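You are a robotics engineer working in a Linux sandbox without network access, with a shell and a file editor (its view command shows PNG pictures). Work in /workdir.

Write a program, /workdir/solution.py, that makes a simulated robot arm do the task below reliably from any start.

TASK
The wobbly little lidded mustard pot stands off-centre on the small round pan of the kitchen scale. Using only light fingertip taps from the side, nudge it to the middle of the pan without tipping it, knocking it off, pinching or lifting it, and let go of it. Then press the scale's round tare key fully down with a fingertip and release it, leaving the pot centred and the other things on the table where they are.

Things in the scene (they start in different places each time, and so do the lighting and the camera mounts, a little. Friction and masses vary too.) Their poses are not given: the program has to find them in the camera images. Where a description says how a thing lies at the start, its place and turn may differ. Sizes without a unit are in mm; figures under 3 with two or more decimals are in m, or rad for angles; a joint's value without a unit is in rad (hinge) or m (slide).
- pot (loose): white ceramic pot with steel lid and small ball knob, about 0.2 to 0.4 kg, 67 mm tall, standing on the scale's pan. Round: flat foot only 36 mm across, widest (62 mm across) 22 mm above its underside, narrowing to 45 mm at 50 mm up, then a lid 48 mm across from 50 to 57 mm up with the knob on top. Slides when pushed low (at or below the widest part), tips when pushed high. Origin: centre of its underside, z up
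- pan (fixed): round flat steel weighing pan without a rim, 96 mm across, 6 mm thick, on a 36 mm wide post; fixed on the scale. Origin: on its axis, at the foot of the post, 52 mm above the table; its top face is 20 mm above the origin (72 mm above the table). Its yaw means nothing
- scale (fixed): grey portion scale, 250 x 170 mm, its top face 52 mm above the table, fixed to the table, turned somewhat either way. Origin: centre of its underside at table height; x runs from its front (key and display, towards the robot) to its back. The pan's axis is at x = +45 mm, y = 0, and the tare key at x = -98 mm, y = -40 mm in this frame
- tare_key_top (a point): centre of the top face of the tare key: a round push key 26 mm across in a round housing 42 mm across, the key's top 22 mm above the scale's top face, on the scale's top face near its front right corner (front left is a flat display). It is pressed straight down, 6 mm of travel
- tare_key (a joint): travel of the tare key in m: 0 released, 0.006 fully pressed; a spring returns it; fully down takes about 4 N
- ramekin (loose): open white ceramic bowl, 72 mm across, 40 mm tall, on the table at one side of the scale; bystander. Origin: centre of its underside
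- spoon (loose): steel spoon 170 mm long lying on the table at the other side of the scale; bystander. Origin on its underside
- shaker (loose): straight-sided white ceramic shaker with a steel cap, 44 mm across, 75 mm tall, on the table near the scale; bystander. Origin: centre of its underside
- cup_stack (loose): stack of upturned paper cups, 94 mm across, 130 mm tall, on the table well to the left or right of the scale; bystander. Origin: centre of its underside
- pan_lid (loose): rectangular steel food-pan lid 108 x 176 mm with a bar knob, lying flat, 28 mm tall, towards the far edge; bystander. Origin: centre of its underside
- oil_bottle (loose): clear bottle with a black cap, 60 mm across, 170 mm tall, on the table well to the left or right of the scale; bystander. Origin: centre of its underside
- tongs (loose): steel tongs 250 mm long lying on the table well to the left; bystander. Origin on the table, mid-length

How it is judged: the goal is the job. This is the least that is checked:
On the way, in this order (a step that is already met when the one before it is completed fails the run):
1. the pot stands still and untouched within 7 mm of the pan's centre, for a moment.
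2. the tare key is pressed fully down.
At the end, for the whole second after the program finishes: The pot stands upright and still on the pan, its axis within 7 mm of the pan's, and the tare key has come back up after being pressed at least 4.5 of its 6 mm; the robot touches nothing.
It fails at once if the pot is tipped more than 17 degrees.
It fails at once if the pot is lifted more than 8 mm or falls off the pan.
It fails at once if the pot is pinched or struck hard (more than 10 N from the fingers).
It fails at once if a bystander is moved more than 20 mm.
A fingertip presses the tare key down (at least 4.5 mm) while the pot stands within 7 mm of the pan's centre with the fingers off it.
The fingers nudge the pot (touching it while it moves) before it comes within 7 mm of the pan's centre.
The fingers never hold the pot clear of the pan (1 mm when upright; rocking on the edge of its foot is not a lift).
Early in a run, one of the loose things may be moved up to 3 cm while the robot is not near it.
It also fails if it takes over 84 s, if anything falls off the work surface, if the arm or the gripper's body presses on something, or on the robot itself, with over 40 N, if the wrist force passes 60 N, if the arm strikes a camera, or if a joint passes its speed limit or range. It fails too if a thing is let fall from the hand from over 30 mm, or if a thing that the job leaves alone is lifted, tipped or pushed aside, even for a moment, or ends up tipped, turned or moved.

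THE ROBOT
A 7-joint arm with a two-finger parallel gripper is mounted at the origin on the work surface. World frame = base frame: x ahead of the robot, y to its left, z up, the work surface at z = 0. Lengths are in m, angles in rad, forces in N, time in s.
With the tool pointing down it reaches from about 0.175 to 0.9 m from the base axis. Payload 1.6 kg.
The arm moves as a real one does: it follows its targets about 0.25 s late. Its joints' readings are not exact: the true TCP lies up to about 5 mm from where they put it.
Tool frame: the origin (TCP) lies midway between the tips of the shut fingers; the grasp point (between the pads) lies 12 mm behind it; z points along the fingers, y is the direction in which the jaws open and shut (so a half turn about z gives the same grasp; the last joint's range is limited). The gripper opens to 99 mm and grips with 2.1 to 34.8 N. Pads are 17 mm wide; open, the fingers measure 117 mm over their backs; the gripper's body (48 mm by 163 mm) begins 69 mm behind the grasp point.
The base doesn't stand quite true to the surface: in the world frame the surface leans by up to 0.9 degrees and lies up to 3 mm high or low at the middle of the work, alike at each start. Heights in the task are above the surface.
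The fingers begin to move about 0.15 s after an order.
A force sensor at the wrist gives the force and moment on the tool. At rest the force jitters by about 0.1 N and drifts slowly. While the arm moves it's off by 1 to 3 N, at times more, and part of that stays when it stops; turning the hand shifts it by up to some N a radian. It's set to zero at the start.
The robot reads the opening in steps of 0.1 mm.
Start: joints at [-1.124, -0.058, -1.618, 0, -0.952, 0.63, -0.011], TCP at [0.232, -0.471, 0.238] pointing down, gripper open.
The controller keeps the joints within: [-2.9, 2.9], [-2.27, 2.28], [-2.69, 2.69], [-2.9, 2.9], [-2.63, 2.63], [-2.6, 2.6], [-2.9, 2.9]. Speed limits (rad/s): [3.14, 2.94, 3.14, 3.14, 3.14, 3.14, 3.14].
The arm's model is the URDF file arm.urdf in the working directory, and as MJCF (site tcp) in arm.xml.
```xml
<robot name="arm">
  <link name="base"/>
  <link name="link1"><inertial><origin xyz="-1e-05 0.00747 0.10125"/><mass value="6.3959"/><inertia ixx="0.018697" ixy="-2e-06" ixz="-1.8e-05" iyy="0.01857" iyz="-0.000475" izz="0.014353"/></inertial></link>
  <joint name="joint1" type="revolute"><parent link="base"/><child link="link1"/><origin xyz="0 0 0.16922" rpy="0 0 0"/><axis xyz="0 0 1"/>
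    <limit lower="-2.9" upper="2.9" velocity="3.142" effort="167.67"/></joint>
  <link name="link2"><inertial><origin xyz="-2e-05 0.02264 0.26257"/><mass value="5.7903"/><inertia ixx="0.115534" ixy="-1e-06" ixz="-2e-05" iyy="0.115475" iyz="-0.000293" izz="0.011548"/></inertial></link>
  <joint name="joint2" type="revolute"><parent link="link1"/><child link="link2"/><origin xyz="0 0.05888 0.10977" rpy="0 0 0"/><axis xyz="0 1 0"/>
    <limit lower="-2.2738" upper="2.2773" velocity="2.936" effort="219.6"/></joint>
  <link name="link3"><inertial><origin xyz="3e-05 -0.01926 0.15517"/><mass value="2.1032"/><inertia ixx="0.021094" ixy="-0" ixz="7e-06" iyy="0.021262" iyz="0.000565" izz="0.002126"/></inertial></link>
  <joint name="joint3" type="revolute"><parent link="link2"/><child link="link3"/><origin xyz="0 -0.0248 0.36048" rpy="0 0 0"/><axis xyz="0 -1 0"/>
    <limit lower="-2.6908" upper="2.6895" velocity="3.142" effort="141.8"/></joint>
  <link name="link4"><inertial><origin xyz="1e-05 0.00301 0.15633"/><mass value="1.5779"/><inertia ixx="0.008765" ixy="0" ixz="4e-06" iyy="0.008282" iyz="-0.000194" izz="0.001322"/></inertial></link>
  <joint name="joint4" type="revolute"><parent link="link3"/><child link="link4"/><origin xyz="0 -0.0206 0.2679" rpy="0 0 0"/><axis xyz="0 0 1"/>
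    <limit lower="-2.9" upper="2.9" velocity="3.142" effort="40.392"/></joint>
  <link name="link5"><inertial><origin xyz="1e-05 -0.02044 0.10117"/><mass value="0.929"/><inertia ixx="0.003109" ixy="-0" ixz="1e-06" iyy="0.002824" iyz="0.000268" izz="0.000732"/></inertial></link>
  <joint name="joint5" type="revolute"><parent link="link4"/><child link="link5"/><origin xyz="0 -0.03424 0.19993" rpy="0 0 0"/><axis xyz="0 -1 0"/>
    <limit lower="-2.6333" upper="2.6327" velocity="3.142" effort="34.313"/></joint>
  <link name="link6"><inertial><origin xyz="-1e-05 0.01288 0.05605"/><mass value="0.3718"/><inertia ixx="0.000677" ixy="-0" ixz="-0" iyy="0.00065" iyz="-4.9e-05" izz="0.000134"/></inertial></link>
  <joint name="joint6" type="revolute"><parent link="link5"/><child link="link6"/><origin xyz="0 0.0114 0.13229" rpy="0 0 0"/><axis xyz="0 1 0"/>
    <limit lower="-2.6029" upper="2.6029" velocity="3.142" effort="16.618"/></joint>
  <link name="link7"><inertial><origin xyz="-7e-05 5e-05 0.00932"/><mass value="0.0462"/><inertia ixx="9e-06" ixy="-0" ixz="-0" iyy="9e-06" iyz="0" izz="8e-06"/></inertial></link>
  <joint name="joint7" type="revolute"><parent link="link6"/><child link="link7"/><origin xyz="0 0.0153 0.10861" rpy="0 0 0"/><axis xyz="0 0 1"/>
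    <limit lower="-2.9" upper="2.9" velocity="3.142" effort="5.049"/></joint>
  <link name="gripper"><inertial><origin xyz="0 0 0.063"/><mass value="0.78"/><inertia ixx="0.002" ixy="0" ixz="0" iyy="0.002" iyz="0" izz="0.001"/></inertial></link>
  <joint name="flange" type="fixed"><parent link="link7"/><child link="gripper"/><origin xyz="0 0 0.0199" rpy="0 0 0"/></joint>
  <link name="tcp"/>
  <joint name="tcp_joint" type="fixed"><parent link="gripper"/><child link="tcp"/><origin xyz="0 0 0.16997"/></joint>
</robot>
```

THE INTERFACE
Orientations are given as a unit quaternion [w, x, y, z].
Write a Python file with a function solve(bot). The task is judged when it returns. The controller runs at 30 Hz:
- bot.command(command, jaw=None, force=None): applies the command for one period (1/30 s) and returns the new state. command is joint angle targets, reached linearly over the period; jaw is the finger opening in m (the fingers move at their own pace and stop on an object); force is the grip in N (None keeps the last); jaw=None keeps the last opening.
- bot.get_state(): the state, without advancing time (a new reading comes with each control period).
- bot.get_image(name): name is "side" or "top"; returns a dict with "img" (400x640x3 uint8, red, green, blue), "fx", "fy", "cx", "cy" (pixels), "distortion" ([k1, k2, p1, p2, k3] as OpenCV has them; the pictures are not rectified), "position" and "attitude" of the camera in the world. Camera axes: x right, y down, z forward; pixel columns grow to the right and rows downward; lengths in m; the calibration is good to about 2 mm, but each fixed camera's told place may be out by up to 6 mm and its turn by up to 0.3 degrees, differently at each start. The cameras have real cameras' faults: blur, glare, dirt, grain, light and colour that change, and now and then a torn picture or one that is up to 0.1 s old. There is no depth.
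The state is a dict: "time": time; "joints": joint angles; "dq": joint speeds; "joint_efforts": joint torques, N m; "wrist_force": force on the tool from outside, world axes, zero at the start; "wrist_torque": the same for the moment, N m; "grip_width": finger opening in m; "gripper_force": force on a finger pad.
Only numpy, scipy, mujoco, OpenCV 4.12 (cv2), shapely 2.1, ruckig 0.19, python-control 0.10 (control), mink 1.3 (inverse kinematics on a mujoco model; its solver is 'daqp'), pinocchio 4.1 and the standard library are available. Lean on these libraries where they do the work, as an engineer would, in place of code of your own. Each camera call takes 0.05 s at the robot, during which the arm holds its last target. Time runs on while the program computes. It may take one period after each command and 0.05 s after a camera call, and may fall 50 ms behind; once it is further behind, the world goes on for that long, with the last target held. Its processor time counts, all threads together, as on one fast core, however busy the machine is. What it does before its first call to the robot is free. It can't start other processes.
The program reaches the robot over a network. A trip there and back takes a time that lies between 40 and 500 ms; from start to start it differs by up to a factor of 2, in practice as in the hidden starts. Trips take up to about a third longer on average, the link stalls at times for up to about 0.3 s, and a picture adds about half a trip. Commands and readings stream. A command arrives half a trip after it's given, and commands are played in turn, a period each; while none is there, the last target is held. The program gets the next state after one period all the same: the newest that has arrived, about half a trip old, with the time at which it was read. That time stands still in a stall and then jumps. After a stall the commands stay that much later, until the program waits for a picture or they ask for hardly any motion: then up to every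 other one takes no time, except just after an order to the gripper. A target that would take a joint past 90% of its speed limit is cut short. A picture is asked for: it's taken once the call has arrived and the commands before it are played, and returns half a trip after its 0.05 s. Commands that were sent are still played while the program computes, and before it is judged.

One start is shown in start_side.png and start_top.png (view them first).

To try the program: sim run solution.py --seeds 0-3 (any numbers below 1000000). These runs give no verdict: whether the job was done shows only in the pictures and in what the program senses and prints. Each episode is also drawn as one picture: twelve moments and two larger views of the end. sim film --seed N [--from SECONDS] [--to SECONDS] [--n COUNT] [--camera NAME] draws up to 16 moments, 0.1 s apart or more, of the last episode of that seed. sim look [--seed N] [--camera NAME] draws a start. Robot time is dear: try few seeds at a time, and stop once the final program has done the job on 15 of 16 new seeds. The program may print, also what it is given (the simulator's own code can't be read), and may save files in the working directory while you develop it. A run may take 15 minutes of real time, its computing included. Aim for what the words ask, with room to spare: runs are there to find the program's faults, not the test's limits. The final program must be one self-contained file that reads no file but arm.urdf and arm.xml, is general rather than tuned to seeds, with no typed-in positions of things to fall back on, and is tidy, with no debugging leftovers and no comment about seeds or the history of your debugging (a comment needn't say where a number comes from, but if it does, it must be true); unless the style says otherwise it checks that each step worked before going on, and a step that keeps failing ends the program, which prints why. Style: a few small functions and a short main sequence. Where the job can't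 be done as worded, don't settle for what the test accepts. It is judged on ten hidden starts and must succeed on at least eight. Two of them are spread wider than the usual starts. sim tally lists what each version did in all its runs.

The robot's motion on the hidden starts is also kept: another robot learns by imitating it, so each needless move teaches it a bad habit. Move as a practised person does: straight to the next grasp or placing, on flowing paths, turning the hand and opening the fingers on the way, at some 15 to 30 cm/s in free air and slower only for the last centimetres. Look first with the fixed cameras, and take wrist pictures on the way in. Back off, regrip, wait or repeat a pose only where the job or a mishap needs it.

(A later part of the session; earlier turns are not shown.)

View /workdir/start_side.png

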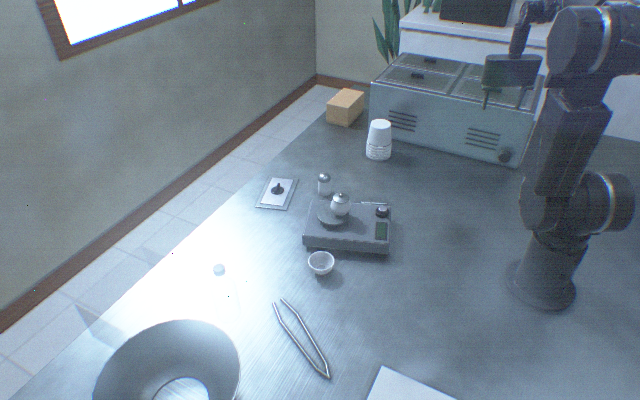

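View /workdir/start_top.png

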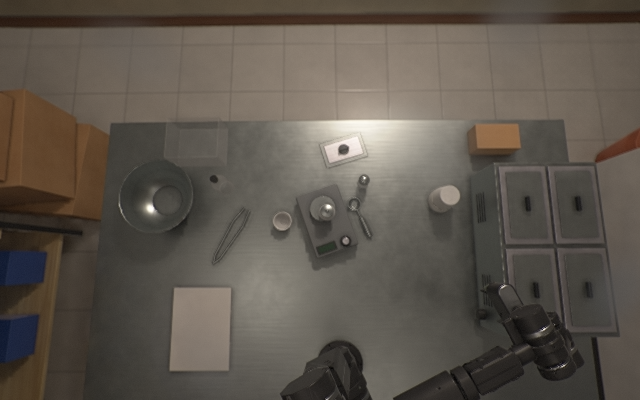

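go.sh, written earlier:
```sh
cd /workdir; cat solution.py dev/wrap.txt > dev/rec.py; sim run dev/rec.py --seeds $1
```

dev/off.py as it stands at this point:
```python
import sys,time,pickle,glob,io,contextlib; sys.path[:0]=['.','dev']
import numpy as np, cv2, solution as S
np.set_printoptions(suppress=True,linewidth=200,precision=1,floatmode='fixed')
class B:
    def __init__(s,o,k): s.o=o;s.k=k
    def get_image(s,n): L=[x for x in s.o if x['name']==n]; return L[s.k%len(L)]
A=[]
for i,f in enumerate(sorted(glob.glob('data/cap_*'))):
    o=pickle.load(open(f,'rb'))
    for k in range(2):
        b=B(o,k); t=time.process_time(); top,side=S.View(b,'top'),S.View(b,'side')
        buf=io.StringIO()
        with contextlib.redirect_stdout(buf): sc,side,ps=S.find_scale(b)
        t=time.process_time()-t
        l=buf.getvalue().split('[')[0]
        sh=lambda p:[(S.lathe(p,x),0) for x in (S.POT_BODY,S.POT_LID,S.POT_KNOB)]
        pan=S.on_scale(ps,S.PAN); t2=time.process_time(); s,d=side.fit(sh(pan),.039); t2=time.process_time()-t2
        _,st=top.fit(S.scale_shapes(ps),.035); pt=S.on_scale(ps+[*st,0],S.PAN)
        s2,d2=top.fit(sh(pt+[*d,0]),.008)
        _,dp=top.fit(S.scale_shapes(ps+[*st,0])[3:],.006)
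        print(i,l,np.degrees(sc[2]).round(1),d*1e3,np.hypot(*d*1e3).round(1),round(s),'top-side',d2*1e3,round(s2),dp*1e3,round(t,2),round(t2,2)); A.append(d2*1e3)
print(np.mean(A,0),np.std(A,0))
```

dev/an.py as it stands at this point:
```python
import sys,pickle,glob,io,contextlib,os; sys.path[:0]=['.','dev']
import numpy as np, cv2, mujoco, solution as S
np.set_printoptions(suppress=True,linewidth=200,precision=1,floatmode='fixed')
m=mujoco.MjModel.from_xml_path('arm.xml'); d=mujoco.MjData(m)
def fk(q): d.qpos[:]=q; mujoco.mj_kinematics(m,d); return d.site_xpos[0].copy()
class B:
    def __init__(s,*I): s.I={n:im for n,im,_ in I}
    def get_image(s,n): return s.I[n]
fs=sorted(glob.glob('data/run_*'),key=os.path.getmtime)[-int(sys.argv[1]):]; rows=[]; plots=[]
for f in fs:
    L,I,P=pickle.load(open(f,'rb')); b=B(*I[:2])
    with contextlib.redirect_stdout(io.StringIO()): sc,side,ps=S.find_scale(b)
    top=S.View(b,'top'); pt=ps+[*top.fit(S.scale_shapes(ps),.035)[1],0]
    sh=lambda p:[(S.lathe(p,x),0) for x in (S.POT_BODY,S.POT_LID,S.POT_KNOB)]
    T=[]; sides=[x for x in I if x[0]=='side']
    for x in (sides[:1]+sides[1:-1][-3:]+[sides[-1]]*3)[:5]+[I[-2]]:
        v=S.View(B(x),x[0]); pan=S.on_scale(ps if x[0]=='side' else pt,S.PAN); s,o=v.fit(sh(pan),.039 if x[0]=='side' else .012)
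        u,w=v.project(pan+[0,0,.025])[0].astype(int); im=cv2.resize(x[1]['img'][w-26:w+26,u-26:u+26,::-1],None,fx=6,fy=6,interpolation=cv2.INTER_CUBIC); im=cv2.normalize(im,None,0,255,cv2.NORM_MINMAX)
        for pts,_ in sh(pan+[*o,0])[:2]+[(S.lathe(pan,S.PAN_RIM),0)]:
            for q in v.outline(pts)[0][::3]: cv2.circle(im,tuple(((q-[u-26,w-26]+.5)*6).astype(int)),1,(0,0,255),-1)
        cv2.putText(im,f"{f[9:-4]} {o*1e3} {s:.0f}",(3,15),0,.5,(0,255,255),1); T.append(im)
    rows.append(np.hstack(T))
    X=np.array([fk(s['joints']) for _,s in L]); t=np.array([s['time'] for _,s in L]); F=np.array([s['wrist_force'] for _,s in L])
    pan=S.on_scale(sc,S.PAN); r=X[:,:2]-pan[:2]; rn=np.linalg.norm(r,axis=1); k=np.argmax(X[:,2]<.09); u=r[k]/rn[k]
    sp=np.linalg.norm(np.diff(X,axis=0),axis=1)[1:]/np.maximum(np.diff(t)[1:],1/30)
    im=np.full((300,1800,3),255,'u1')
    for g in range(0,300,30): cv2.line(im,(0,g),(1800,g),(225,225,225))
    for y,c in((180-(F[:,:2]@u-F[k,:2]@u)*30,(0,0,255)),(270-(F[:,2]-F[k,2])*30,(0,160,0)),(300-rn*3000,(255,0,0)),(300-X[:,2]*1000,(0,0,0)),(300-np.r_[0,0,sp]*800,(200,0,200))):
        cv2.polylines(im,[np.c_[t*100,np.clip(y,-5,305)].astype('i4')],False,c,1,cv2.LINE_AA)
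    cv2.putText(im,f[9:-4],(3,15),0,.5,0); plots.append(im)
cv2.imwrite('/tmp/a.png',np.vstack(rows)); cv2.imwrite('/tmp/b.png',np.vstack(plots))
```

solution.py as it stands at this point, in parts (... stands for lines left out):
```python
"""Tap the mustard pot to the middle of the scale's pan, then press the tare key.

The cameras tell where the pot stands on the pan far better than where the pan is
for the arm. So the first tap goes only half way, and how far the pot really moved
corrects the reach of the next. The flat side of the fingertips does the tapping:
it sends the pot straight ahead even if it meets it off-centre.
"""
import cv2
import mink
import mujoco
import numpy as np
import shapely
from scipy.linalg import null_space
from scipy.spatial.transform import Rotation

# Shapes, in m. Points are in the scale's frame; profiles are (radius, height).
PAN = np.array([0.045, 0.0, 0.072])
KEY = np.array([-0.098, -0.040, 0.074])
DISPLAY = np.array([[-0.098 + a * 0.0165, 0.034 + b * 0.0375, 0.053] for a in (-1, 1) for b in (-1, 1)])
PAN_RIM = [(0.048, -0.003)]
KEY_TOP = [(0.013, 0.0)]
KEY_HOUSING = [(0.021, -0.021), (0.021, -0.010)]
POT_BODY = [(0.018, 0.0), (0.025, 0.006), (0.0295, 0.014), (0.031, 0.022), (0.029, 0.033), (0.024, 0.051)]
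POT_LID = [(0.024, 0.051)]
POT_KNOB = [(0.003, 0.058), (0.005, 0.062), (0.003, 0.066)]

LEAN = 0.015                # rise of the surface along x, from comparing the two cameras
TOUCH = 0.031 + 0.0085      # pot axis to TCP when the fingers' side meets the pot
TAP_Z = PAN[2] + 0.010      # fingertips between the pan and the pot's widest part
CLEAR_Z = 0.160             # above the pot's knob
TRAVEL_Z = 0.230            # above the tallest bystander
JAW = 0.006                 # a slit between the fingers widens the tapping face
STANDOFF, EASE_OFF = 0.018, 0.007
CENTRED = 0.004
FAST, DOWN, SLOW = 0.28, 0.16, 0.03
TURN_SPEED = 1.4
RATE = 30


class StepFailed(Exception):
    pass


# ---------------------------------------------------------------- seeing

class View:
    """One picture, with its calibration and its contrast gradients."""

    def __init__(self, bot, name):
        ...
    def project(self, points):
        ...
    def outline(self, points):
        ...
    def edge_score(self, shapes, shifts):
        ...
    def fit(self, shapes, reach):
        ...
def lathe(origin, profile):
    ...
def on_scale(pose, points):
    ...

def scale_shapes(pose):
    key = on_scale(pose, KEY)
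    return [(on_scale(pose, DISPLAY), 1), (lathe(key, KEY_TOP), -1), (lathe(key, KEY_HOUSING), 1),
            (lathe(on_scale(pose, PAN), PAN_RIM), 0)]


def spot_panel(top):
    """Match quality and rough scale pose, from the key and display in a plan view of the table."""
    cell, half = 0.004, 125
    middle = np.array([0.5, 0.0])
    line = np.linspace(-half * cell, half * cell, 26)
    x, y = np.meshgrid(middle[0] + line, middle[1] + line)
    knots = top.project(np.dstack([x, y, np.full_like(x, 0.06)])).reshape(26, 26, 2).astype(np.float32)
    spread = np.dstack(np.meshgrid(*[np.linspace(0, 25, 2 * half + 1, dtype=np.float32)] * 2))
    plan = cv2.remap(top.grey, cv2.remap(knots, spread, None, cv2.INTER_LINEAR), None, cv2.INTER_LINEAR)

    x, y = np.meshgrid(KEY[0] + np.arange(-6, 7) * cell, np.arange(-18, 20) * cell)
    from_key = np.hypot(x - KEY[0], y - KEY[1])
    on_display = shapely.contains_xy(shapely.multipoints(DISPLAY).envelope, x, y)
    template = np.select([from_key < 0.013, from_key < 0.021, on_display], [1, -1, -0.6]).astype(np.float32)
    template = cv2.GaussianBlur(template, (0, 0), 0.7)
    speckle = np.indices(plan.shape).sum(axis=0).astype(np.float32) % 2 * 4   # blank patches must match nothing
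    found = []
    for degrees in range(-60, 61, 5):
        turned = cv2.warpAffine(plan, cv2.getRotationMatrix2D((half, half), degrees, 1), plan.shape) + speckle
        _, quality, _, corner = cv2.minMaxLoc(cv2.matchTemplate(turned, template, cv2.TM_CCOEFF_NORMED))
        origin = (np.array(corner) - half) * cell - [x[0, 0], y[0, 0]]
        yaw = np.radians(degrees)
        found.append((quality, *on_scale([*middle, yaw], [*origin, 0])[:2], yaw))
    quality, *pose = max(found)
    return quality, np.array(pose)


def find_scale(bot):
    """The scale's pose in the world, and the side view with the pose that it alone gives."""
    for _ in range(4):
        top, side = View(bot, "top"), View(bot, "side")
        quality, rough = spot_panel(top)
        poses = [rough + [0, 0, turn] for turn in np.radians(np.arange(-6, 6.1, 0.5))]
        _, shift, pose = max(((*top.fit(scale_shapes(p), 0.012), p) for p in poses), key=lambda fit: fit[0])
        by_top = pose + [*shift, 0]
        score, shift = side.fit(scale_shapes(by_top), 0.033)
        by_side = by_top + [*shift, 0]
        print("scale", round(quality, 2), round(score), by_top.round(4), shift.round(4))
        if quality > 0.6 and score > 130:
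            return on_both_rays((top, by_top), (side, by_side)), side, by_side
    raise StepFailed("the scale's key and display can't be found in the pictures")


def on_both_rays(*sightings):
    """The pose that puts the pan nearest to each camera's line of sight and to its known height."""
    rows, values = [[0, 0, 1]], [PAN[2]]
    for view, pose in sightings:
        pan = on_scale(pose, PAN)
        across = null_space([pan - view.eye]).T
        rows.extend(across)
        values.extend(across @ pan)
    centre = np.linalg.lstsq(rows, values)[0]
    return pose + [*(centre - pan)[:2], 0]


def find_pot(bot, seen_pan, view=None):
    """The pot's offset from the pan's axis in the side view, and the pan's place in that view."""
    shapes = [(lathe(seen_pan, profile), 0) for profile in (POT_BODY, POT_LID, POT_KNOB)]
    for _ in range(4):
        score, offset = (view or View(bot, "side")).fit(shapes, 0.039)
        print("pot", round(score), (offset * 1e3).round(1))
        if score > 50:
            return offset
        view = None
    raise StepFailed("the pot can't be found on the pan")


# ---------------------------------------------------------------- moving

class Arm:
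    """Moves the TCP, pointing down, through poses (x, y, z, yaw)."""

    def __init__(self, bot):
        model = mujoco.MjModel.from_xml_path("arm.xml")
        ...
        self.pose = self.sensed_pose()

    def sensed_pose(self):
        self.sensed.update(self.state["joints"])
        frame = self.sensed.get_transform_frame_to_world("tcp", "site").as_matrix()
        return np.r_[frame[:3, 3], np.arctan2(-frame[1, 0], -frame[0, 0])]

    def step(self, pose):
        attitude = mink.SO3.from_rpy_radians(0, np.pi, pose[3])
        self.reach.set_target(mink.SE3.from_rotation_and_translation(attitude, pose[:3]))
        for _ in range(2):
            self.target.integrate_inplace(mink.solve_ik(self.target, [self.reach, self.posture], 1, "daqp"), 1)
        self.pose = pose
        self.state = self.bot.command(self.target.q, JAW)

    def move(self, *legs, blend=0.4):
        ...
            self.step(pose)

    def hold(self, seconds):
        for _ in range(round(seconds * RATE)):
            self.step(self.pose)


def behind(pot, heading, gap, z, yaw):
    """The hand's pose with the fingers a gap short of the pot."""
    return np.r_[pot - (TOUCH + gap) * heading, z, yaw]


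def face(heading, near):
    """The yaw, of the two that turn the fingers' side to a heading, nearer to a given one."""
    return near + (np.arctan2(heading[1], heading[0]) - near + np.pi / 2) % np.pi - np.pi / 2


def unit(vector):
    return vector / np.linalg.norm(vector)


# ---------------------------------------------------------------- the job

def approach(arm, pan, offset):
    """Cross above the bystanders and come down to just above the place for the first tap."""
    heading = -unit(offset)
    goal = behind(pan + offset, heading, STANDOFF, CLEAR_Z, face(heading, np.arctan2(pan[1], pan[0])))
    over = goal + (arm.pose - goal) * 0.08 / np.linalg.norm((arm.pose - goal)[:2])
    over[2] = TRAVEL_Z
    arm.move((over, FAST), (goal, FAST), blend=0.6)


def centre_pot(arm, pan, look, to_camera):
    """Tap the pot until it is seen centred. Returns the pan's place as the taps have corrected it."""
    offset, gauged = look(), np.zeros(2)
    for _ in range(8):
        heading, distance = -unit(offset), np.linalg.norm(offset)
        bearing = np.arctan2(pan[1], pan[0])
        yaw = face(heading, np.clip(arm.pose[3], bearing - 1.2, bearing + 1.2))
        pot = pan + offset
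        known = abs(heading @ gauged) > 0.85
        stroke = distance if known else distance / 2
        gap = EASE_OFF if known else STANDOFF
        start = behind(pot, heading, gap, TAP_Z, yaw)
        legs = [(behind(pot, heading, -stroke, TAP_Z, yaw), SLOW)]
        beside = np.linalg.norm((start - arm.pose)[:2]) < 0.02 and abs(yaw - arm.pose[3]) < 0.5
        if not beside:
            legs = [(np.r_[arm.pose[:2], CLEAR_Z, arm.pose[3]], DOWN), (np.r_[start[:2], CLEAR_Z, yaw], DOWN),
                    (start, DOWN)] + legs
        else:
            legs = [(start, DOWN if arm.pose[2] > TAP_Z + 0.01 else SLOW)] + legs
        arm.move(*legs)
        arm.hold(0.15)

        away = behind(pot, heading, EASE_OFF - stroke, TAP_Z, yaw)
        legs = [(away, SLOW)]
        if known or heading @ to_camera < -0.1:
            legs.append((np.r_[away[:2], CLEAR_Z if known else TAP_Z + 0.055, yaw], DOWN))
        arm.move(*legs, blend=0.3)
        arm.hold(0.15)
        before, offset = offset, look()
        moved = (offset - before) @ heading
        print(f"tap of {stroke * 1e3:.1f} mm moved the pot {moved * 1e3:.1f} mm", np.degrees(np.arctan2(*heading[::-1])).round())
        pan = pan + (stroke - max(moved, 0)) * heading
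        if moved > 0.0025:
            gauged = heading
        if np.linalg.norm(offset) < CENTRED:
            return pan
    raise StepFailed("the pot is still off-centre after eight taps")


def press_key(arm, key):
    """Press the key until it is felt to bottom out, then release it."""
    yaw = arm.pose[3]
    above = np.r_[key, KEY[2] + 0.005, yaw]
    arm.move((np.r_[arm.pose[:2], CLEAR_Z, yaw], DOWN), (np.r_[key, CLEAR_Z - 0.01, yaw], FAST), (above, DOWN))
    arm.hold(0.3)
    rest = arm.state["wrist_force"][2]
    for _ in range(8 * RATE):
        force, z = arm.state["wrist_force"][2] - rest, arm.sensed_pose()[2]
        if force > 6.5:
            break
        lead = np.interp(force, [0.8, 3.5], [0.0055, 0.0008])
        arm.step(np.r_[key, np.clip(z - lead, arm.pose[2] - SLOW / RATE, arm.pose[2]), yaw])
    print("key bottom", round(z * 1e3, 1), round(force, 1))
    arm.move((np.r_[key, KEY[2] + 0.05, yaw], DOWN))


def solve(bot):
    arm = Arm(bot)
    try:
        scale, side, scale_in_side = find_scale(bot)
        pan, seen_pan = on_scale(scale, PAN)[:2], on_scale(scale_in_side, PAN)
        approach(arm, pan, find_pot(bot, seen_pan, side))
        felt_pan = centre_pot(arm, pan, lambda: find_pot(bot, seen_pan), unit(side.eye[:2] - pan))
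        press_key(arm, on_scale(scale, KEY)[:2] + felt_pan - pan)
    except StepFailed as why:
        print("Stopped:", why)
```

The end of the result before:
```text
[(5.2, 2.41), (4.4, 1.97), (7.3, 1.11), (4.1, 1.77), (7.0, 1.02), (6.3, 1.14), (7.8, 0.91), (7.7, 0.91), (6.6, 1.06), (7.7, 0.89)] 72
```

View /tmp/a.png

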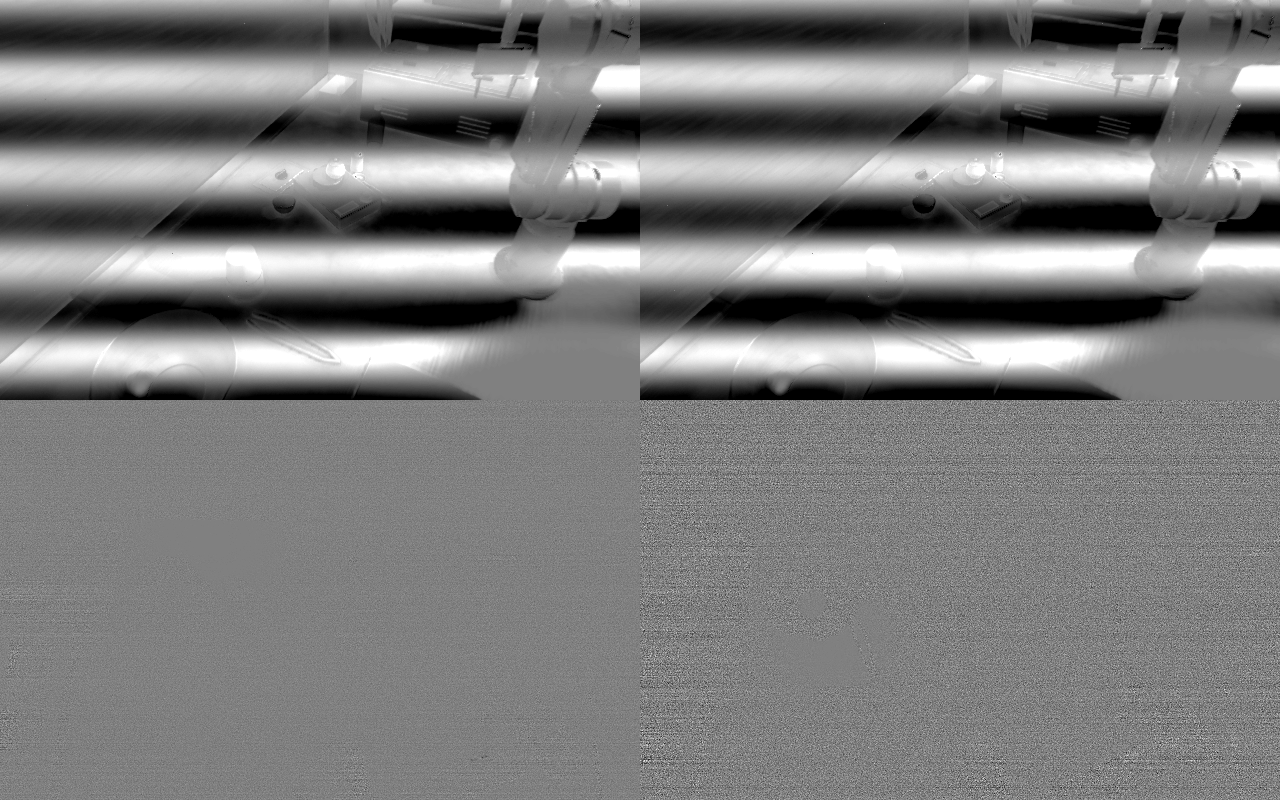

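```bash
cd /workdir; python - <<'E'
s=open('solution.py').read()
s=s.replace("0.034 + b * 0.0375, 0.053]","0.034 + b * 0.0375, 0.052]").replace("KEY_TOP = [(0.013, 0.0)]","KEY_TOP = [(0.013, -0.001)]")
a=s.index("LEAN = "); b=s.index("class StepFailed")
s=s[:a]+'''LEAN = 0.015                # rise of the surface along x, from comparing the two cameras

TOUCH = 0.031 + 0.0085      # pot axis to TCP when the fingers' side meets the pot
TAP_Z = PAN[2] + 0.010      # fingertips between the pan and the pot's widest part
PEEK_Z = TAP_Z + 0.055      # the side camera sees the pot under the hand
CLEAR_Z = 0.160             # above the pot's knob
TRAVEL_Z = 0.230            # above the tallest bystander
JAW = 0.006                 # a slit between the fingers widens the tapping face
EASE_OFF = 0.008            # gap to the pot between taps
REACH_ERROR = 0.017         # how far cameras and arm may disagree before a tap has gauged it
CENTRED = 0.0035
FAST, NEAR, SLOW = 0.28, 0.16, 0.035    # m/s
TURN_SPEED = 1.4                        # rad/s
RATE = 30


'''+s[b:]
a=s.index("def find_scale"); b=s.index("def on_both_rays")
s=s[:a]+'''def survey(bot):
    """The scale's pose in the world, the pan's place as the side camera has it, and the pot's offset."""
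    for _ in range(4):
        top, side = View(bot, "top"), View(bot, "side")
        quality, rough = spot_panel(top)
        poses = [rough + [0, 0, turn] for turn in np.radians(np.arange(-6, 6.1, 0.5))]
        _, shift, pose = max(((*top.fit(scale_shapes(p), 0.012), p) for p in poses), key=lambda fit: fit[0])
        by_top = pose + [*shift, 0]
        scale_score, shift = side.fit(scale_shapes(by_top), 0.036)
        by_side = by_top + [*shift, 0]
        pot_score, offset = side.fit(pot_shapes(on_scale(by_side, PAN)), POT_RANGE)
        print("scale", round(quality, 2), round(scale_score), by_top.round(4), shift.round(4), round(pot_score), offset * 1e3)
        if quality > 0.55 and scale_score > 120 and pot_score > POT_SCORE:
            break
    else:
        raise StepFailed("the scale and the pot can't be found in the pictures")
    # The side view is weak along its line of sight; there the top view gets an equal say.
    _, doubt = top.fit(pot_shapes(on_scale(by_top, PAN) + [*offset, 0]), 0.006)
    sight = unit(side.eye[:2] - by_side[:2])
    trim = 0.5 * (doubt @ sight) * sight
    print("trim", doubt @ sight * 1e3)
    return on_both_rays((top, by_top), (side, by_side)), on_scale(by_side, PAN) - [*trim, 0], offset + trim, sight


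'''+s[b:]
s=s.replace('''def spot_panel''','''def pot_shapes(foot):
    return [(lathe(foot, profile), 0) for profile in (POT_BODY, POT_LID, POT_KNOB)]


def spot_panel''')
s=s.replace("CENTRED = 0.0035\n","CENTRED = 0.0035\nPOT_RANGE, POT_SCORE = 0.039, 50        # search radius on the pan; least edge score of a true find\n")
s=s.replace('''"""The scale's pose in the world, the pan's place as the side camera has it, and the pot's offset."""''','''"""The scale's pose, the pan as the side camera places it, the pot's offset, and the way to that camera."""''')
s=s.replace("_, doubt = top.fit","_, differs = top.fit").replace("(doubt @ sight)","(differs @ sight)").replace("doubt @ sight *","differs @ sight *")
a=s.index("def find_pot"); b=s.index("# ---------------------------------------------------------------- moving")
s=s[:a]+'''def find_pot(bot, seen_pan, expected, margin):
    """The pot's offset from the pan's axis. A surprise counts only once a second picture agrees."""
    for _ in range(6):
        score, offset = View(bot, "side").fit(pot_shapes(seen_pan), POT_RANGE)
        print("pot", round(score), (offset * 1e3).round(1))
        if score > POT_SCORE:
            if np.linalg.norm(offset - expected) < margin:
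                return offset
            expected, margin = offset, 0.003
    raise StepFailed("the pot can't be seen steadily on the pan")


'''+s[b:]
a=s.index("def behind")
s=s[:a]+'''def unit(vector):
    return vector / np.linalg.norm(vector)


def face(heading, pan, near=None):
    """The yaw that turns the fingers' side to a heading: of the two, the nearer that the wrist allows."""
    bearing = np.arctan2(pan[1], pan[0])
    near = bearing if near is None else np.clip(near, bearing - 1.2, bearing + 1.2)
    return near + (np.arctan2(heading[1], heading[0]) - near + np.pi / 2) % np.pi - np.pi / 2


# ---------------------------------------------------------------- the job

def approach(arm, pan, offset):
    """Cross above the bystanders and come down to just above where the first tap starts."""
    outward = unit(offset)
    goal = np.r_[pan + offset + (TOUCH + EASE_OFF + REACH_ERROR) * outward, CLEAR_Z, face(outward, pan)]
    over = goal + (arm.pose - goal) * 0.08 / np.linalg.norm((arm.pose - goal)[:2])
    over[2] = TRAVEL_Z
    arm.move((over, FAST), (goal, FAST), blend=0.6)


def tap(arm, pot, heading, gap, stroke, end_z):
    """Come to a gap behind the pot, nudge it by stroke along heading, ease off and rise to end_z."""
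    yaw = face(heading, pot, arm.pose[3])

    def at(advance, z):
        return np.r_[pot + (advance - TOUCH) * heading, z, yaw]

    start = at(-gap, TAP_Z)
    if np.linalg.norm((start - arm.pose)[:2]) < 0.025 and abs(yaw - arm.pose[3]) < 0.6:
        way_in = [(start, NEAR if arm.pose[2] > TAP_Z + 0.01 else 2 * SLOW)]
    else:
        way_in = [(arm.raised(CLEAR_Z), NEAR), (at(-gap, CLEAR_Z), NEAR), (start, NEAR)]
    arm.move(*way_in, (at(stroke, TAP_Z), SLOW))
    arm.hold(0.15)
    arm.move((at(stroke - EASE_OFF, TAP_Z), SLOW), (at(stroke - EASE_OFF, end_z), NEAR), blend=0.3)
    arm.hold(0.15)


def centre_pot(arm, pan, offset, look, to_camera):
    """Tap the pot until it is seen centred. Returns the pan's place as the taps have corrected it."""
    spread = np.eye(2)      # covariance of that place, relative to what it is before any tap
    for _ in range(12):
        heading, distance = -unit(offset), np.linalg.norm(offset)
        doubt = min(heading @ spread @ heading, 1)
        stroke = distance * (1 - doubt / 2)
        end_z = CLEAR_Z if doubt < 0.3 else PEEK_Z if heading @ to_camera < -0.15 else TAP_Z
        slack = REACH_ERROR * max(doubt - 0.03, 0) ** 0.5
        tap(arm, pan + offset, heading, EASE_OFF + slack, stroke, end_z)

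        before, offset = offset, look(offset + stroke * heading, 0.004 + slack)
        moved = (offset - before) @ heading
        print(f"tap of {stroke * 1e3:.1f} mm moved the pot {moved * 1e3:.1f} mm", np.degrees(np.arctan2(*heading[::-1])).round())
        if moved < 0.002:
            pan = pan + max(stroke, 0.004) * heading
        else:
            gain = spread @ heading / (heading @ spread @ heading + 0.01)
            pan = pan + gain * (stroke - moved)
            spread = spread - np.outer(gain, heading @ spread) + 0.02 * np.eye(2)
        if np.linalg.norm(offset) < CENTRED:
            return pan
    raise StepFailed("the pot is still off-centre after twelve taps")


def feel_down(arm):
    """Go down until the finger meets a hard stop. True if it gave way like the key before that."""
    free, touch_z = [], KEY[2]
    for _ in range(8 * RATE):
        force, z = arm.state["wrist_force"][2], arm.sensed_pose()[2]
        if z > KEY[2] + 0.001 or not free:
            free.append(force)
        force -= np.median(free[-10:])
        if force > 6.5:
            print("key bottom", round(z * 1e3, 1), "soft", round((touch_z - z) * 1e3, 1))
            return touch_z - z > 0.0025
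        if z < KEY[2] - 0.025:
            break
        if force < 1.5:
            touch_z = z
        # Readings come late, so the target leads the finger by no more than the key has left to give.
        lead = np.interp(force, [0.8, 3.6], [0.0062, 0.0014])
        arm.step(arm.raised(np.clip(z - lead, arm.pose[2] - SLOW / RATE, arm.pose[2])))
    return False


def press_key(arm, key):
    """Cross above the pot to the key, press it fully down and release it."""
    def at(z):
        return np.r_[key, z, arm.pose[3]]

    way_in = [(arm.raised(CLEAR_Z), NEAR), (at(CLEAR_Z - 0.01), FAST)]
    for _ in range(3):
        arm.move(*way_in, (at(KEY[2] + 0.004), NEAR))
        pressed = feel_down(arm)
        arm.move((at(KEY[2] + 0.04), NEAR))
        if pressed:
            return
        way_in = []
    raise StepFailed("the tare key wasn't felt to go down to its stop")


def solve(bot):
    arm = Arm(bot)
    try:
        scale, seen_pan, offset, to_camera = survey(bot)
        pan, key = on_scale(scale, [PAN, KEY])[:, :2]
        look = partial(find_pot, bot, seen_pan)
        approach(arm, pan, offset)
        felt_pan = centre_pot(arm, pan, look(offset, 0.004), look, to_camera)
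        press_key(arm, key + felt_pan - pan)
        print("Done: pot centred, tare key pressed and released.")
    except StepFailed as why:
        print("Stopped:", why)
'''
s=s.replace("import cv2\n","from functools import partial\n\nimport cv2\n")
s=s.replace('''    def step(self, pose):''','''    def raised(self, z):
        """The present target at another height."""
        return np.r_[self.pose[:2], z, self.pose[3]]

    def step(self, pose):''')
open('solution.py','w').write(s)

s=open('dev/an.py').read()
s=s.replace("sc,side,ps=S.find_scale(b)","sc,sp,_,_=S.survey(b)").replace("pt=ps+[*top.fit(S.scale_shapes(ps),.035)[1],0]","pt=sc+[*top.fit(S.scale_shapes(sc),.035)[1],0]").replace("pan=S.on_scale(ps if x[0]=='side' else pt,S.PAN)","pan=sp if x[0]=='side' else S.on_scale(pt,S.PAN)").replace("else .012","else .009")
open('dev/an.py','w').write(s)
E
cat > dev/off.py <<'E'
import sys,pickle,glob; sys.path[:0]=['.']
import numpy as np, solution as S
np.set_printoptions(suppress=True,precision=3)
class B:
    def __init__(s,o): s.o=o
    def get_image(s,n): return [x for x in s.o if x['name']==n][0]
for f in sorted(glob.glob('data/cap_*')): S.survey(B(pickle.load(open(f,'rb'))))
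E
python dev/off.py | grep trim | cut -c6-10 | xargs; bash dev/go.sh 4-9; python dev/an.py 6
```

View /tmp/a.png

View /tmp/b.png

```text
1.104 5.115 2.153 -8.87 1.381 1.330 -0.49 3.567 1.886 -1.08 -0.05 -0.03 -1.12 1.637 3.557 0.435
seed 4: ran (15.2 s, 0.19 s of it while the program computed)
  peaks (forces smoothed over 0.04 s; joint_speed as a share of its limit): {'wrist_N': 11.84, 'joint_speed': 0.19}
  printed:
    [0.6] scale 0.87 276 [ 0.6367  0.0675 -0.4363] [0.0012 0.0087] 124 [-18.6 -14.4]
    [0.6] trim 1.3301472339628626
    [3.7] pot 112 [-18.  -15.3]
    [6.7] pot 158 [-9.6 -7.2]
    [6.7] tap of 11.8 mm moved the pot 11.6 mm 40.0
    [9.3] pot 121 [ 0.6 -0.6]
    [9.3] tap of 11.8 mm moved the pot 12.1 mm 37.0
    [12.4] key bottom 63.2 soft 5.0
    [13.1] Done: pot centred, tare key pressed and released.
    log 325037
seed 5: ran (14.7 s, 0.1 s of it while the program computed)
  peaks (forces smoothed over 0.04 s; joint_speed as a share of its limit): {'wrist_N': 9.88, 'joint_speed': 0.2}
  printed:
    [0.5] scale 0.88 279 [ 0.6569  0.03   -0.2182] [0.0006 0.0024] 142 [-17.4  -8.1]
    [0.5] trim 1.3812445474199544
    [3.6] pot 139 [-17.7  -7.8]
    [6.5] pot 120 [-7.2 -2.1]
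    [6.5] tap of 9.7 mm moved the pot 11.9 mm 24.0
    [9.0] pot 128 [ 1.2 -2.1]
    [9.0] tap of 7.3 mm moved the pot 8.1 mm 16.0
    [12.0] key bottom 63.9 soft 5.0
    [12.7] Done: pot centred, tare key pressed and released.
    log 334054
seed 6: ran (15.68 s, 0.19 s of it while the program computed)
  peaks (forces smoothed over 0.04 s; joint_speed as a share of its limit): {'wrist_N': 10.8, 'joint_speed': 0.24}
  printed:
    [0.6] scale 0.8 276 [ 0.6446  0.0455 -0.1309] [0.0021 0.0036] 110 [  5.1 -24.6]
    [0.6] trim 3.5674318689639706
    [4.1] pot 121 [  3.9 -22.5]
    [7.0] pot 159 [  3. -15.]
    [7.0] tap of 11.4 mm moved the pot 7.5 mm 100.0
    [9.7] pot 156 [-0.3  0.6]
    [9.7] tap of 15.1 mm moved the pot 15.9 mm 101.0
    [12.9] key bottom 63.8 soft 6.3
    [13.6] Done: pot centred, tare key pressed and released.
    log 361195
seed 7: ran (17.31 s, 0.21 s of it while the program computed)
  peaks (forces smoothed over 0.04 s; joint_speed as a share of its limit): {'wrist_N': 9.95, 'joint_speed': 0.23}
  printed:
    [0.7] scale 0.85 284 [ 0.6637  0.1213 -0.2705] [0.0027 0.0054] 127 [-3.3 22.5]
    [0.7] trim -0.49746580311619737
    [4.6] pot 111 [-3.9 22.5]
    [8.0] pot 113 [ 1.2 13.5]
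    [8.0] tap of 11.4 mm moved the pot 9.7 mm -80.0
    [11.0] pot 124 [0.  0.3]
    [11.0] tap of 12.9 mm moved the pot 13.3 mm -95.0
    [14.4] key bottom 63.0 soft 4.7
    [15.1] Done: pot centred, tare key pressed and released.
    log 320965
seed 8: ran (17.06 s, 0.16 s of it while the program computed)
  peaks (forces smoothed over 0.04 s; joint_speed as a share of its limit): {'wrist_N': 10.79, 'joint_speed': 0.23}
  printed:
    [0.8] scale 0.91 289 [0.6128 0.0985 0.2793] [-0.0042 -0.0033] 142 [16.2 -9.9]
    [0.8] trim -1.0899166978019754
    [4.6] pot 130 [ 15.9 -11.1]
    [7.6] pot 131 [12.  -8.1]
    [7.6] tap of 9.7 mm moved the pot 4.9 mm 145.0
    [10.3] pot 110 [ 1.2 -1.8]
    [10.3] tap of 14.3 mm moved the pot 12.5 mm 146.0
    [14.1] key bottom 63.6 soft 4.6
    [14.8] Done: pot centred, tare key pressed and released.
    log 356006
seed 9: ran (23.32 s, 0.15 s of it while the program computed)
  peaks (forces smoothed over 0.04 s; joint_speed as a share of its limit): {'wrist_N': 9.77, 'joint_speed': 0.39}
  printed:
    [0.6] scale 0.87 228 [0.6272 0.0062 0.2705] [-0.0093  0.0171] 136 [-20.1   6.3]
    [0.6] trim 1.8861887675108493
    [3.8] pot 132 [-21.3   8.7]
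    [7.1] pot 132 [-8.1 -1.2]
    [7.1] tap of 11.5 mm moved the pot 16.0 mm -22.0
    [10.8] pot 151 [1.5 3.3]
    [10.8] tap of 7.0 mm moved the pot 10.2 mm 8.0
    [14.4] pot 140 [1.2 3.9]
    [14.4] tap of 3.4 mm moved the pot -0.4 mm -114.0
    [17.4] pot 138 [0.9 1.8]
    [17.4] tap of 3.8 mm moved the pot 2.1 mm -107.0
    [20.5] key bottom 64.5 soft 4.7
    [21.2] Done: pot centred, tare key pressed and released.
    log 334335
seed 4 drawn, picture: /workdir/pics/film_27_4.png
seed 5 drawn, picture: /workdir/pics/film_27_5.png
seed 6 drawn, picture: /workdir/pics/film_27_6.png
seed 7 drawn, picture: /workdir/pics/film_27_7.png
seed 8 drawn, picture: /workdir/pics/film_27_8.png
seed 9 drawn, picture: /workdir/pics/film_27_9.png
6 run
```

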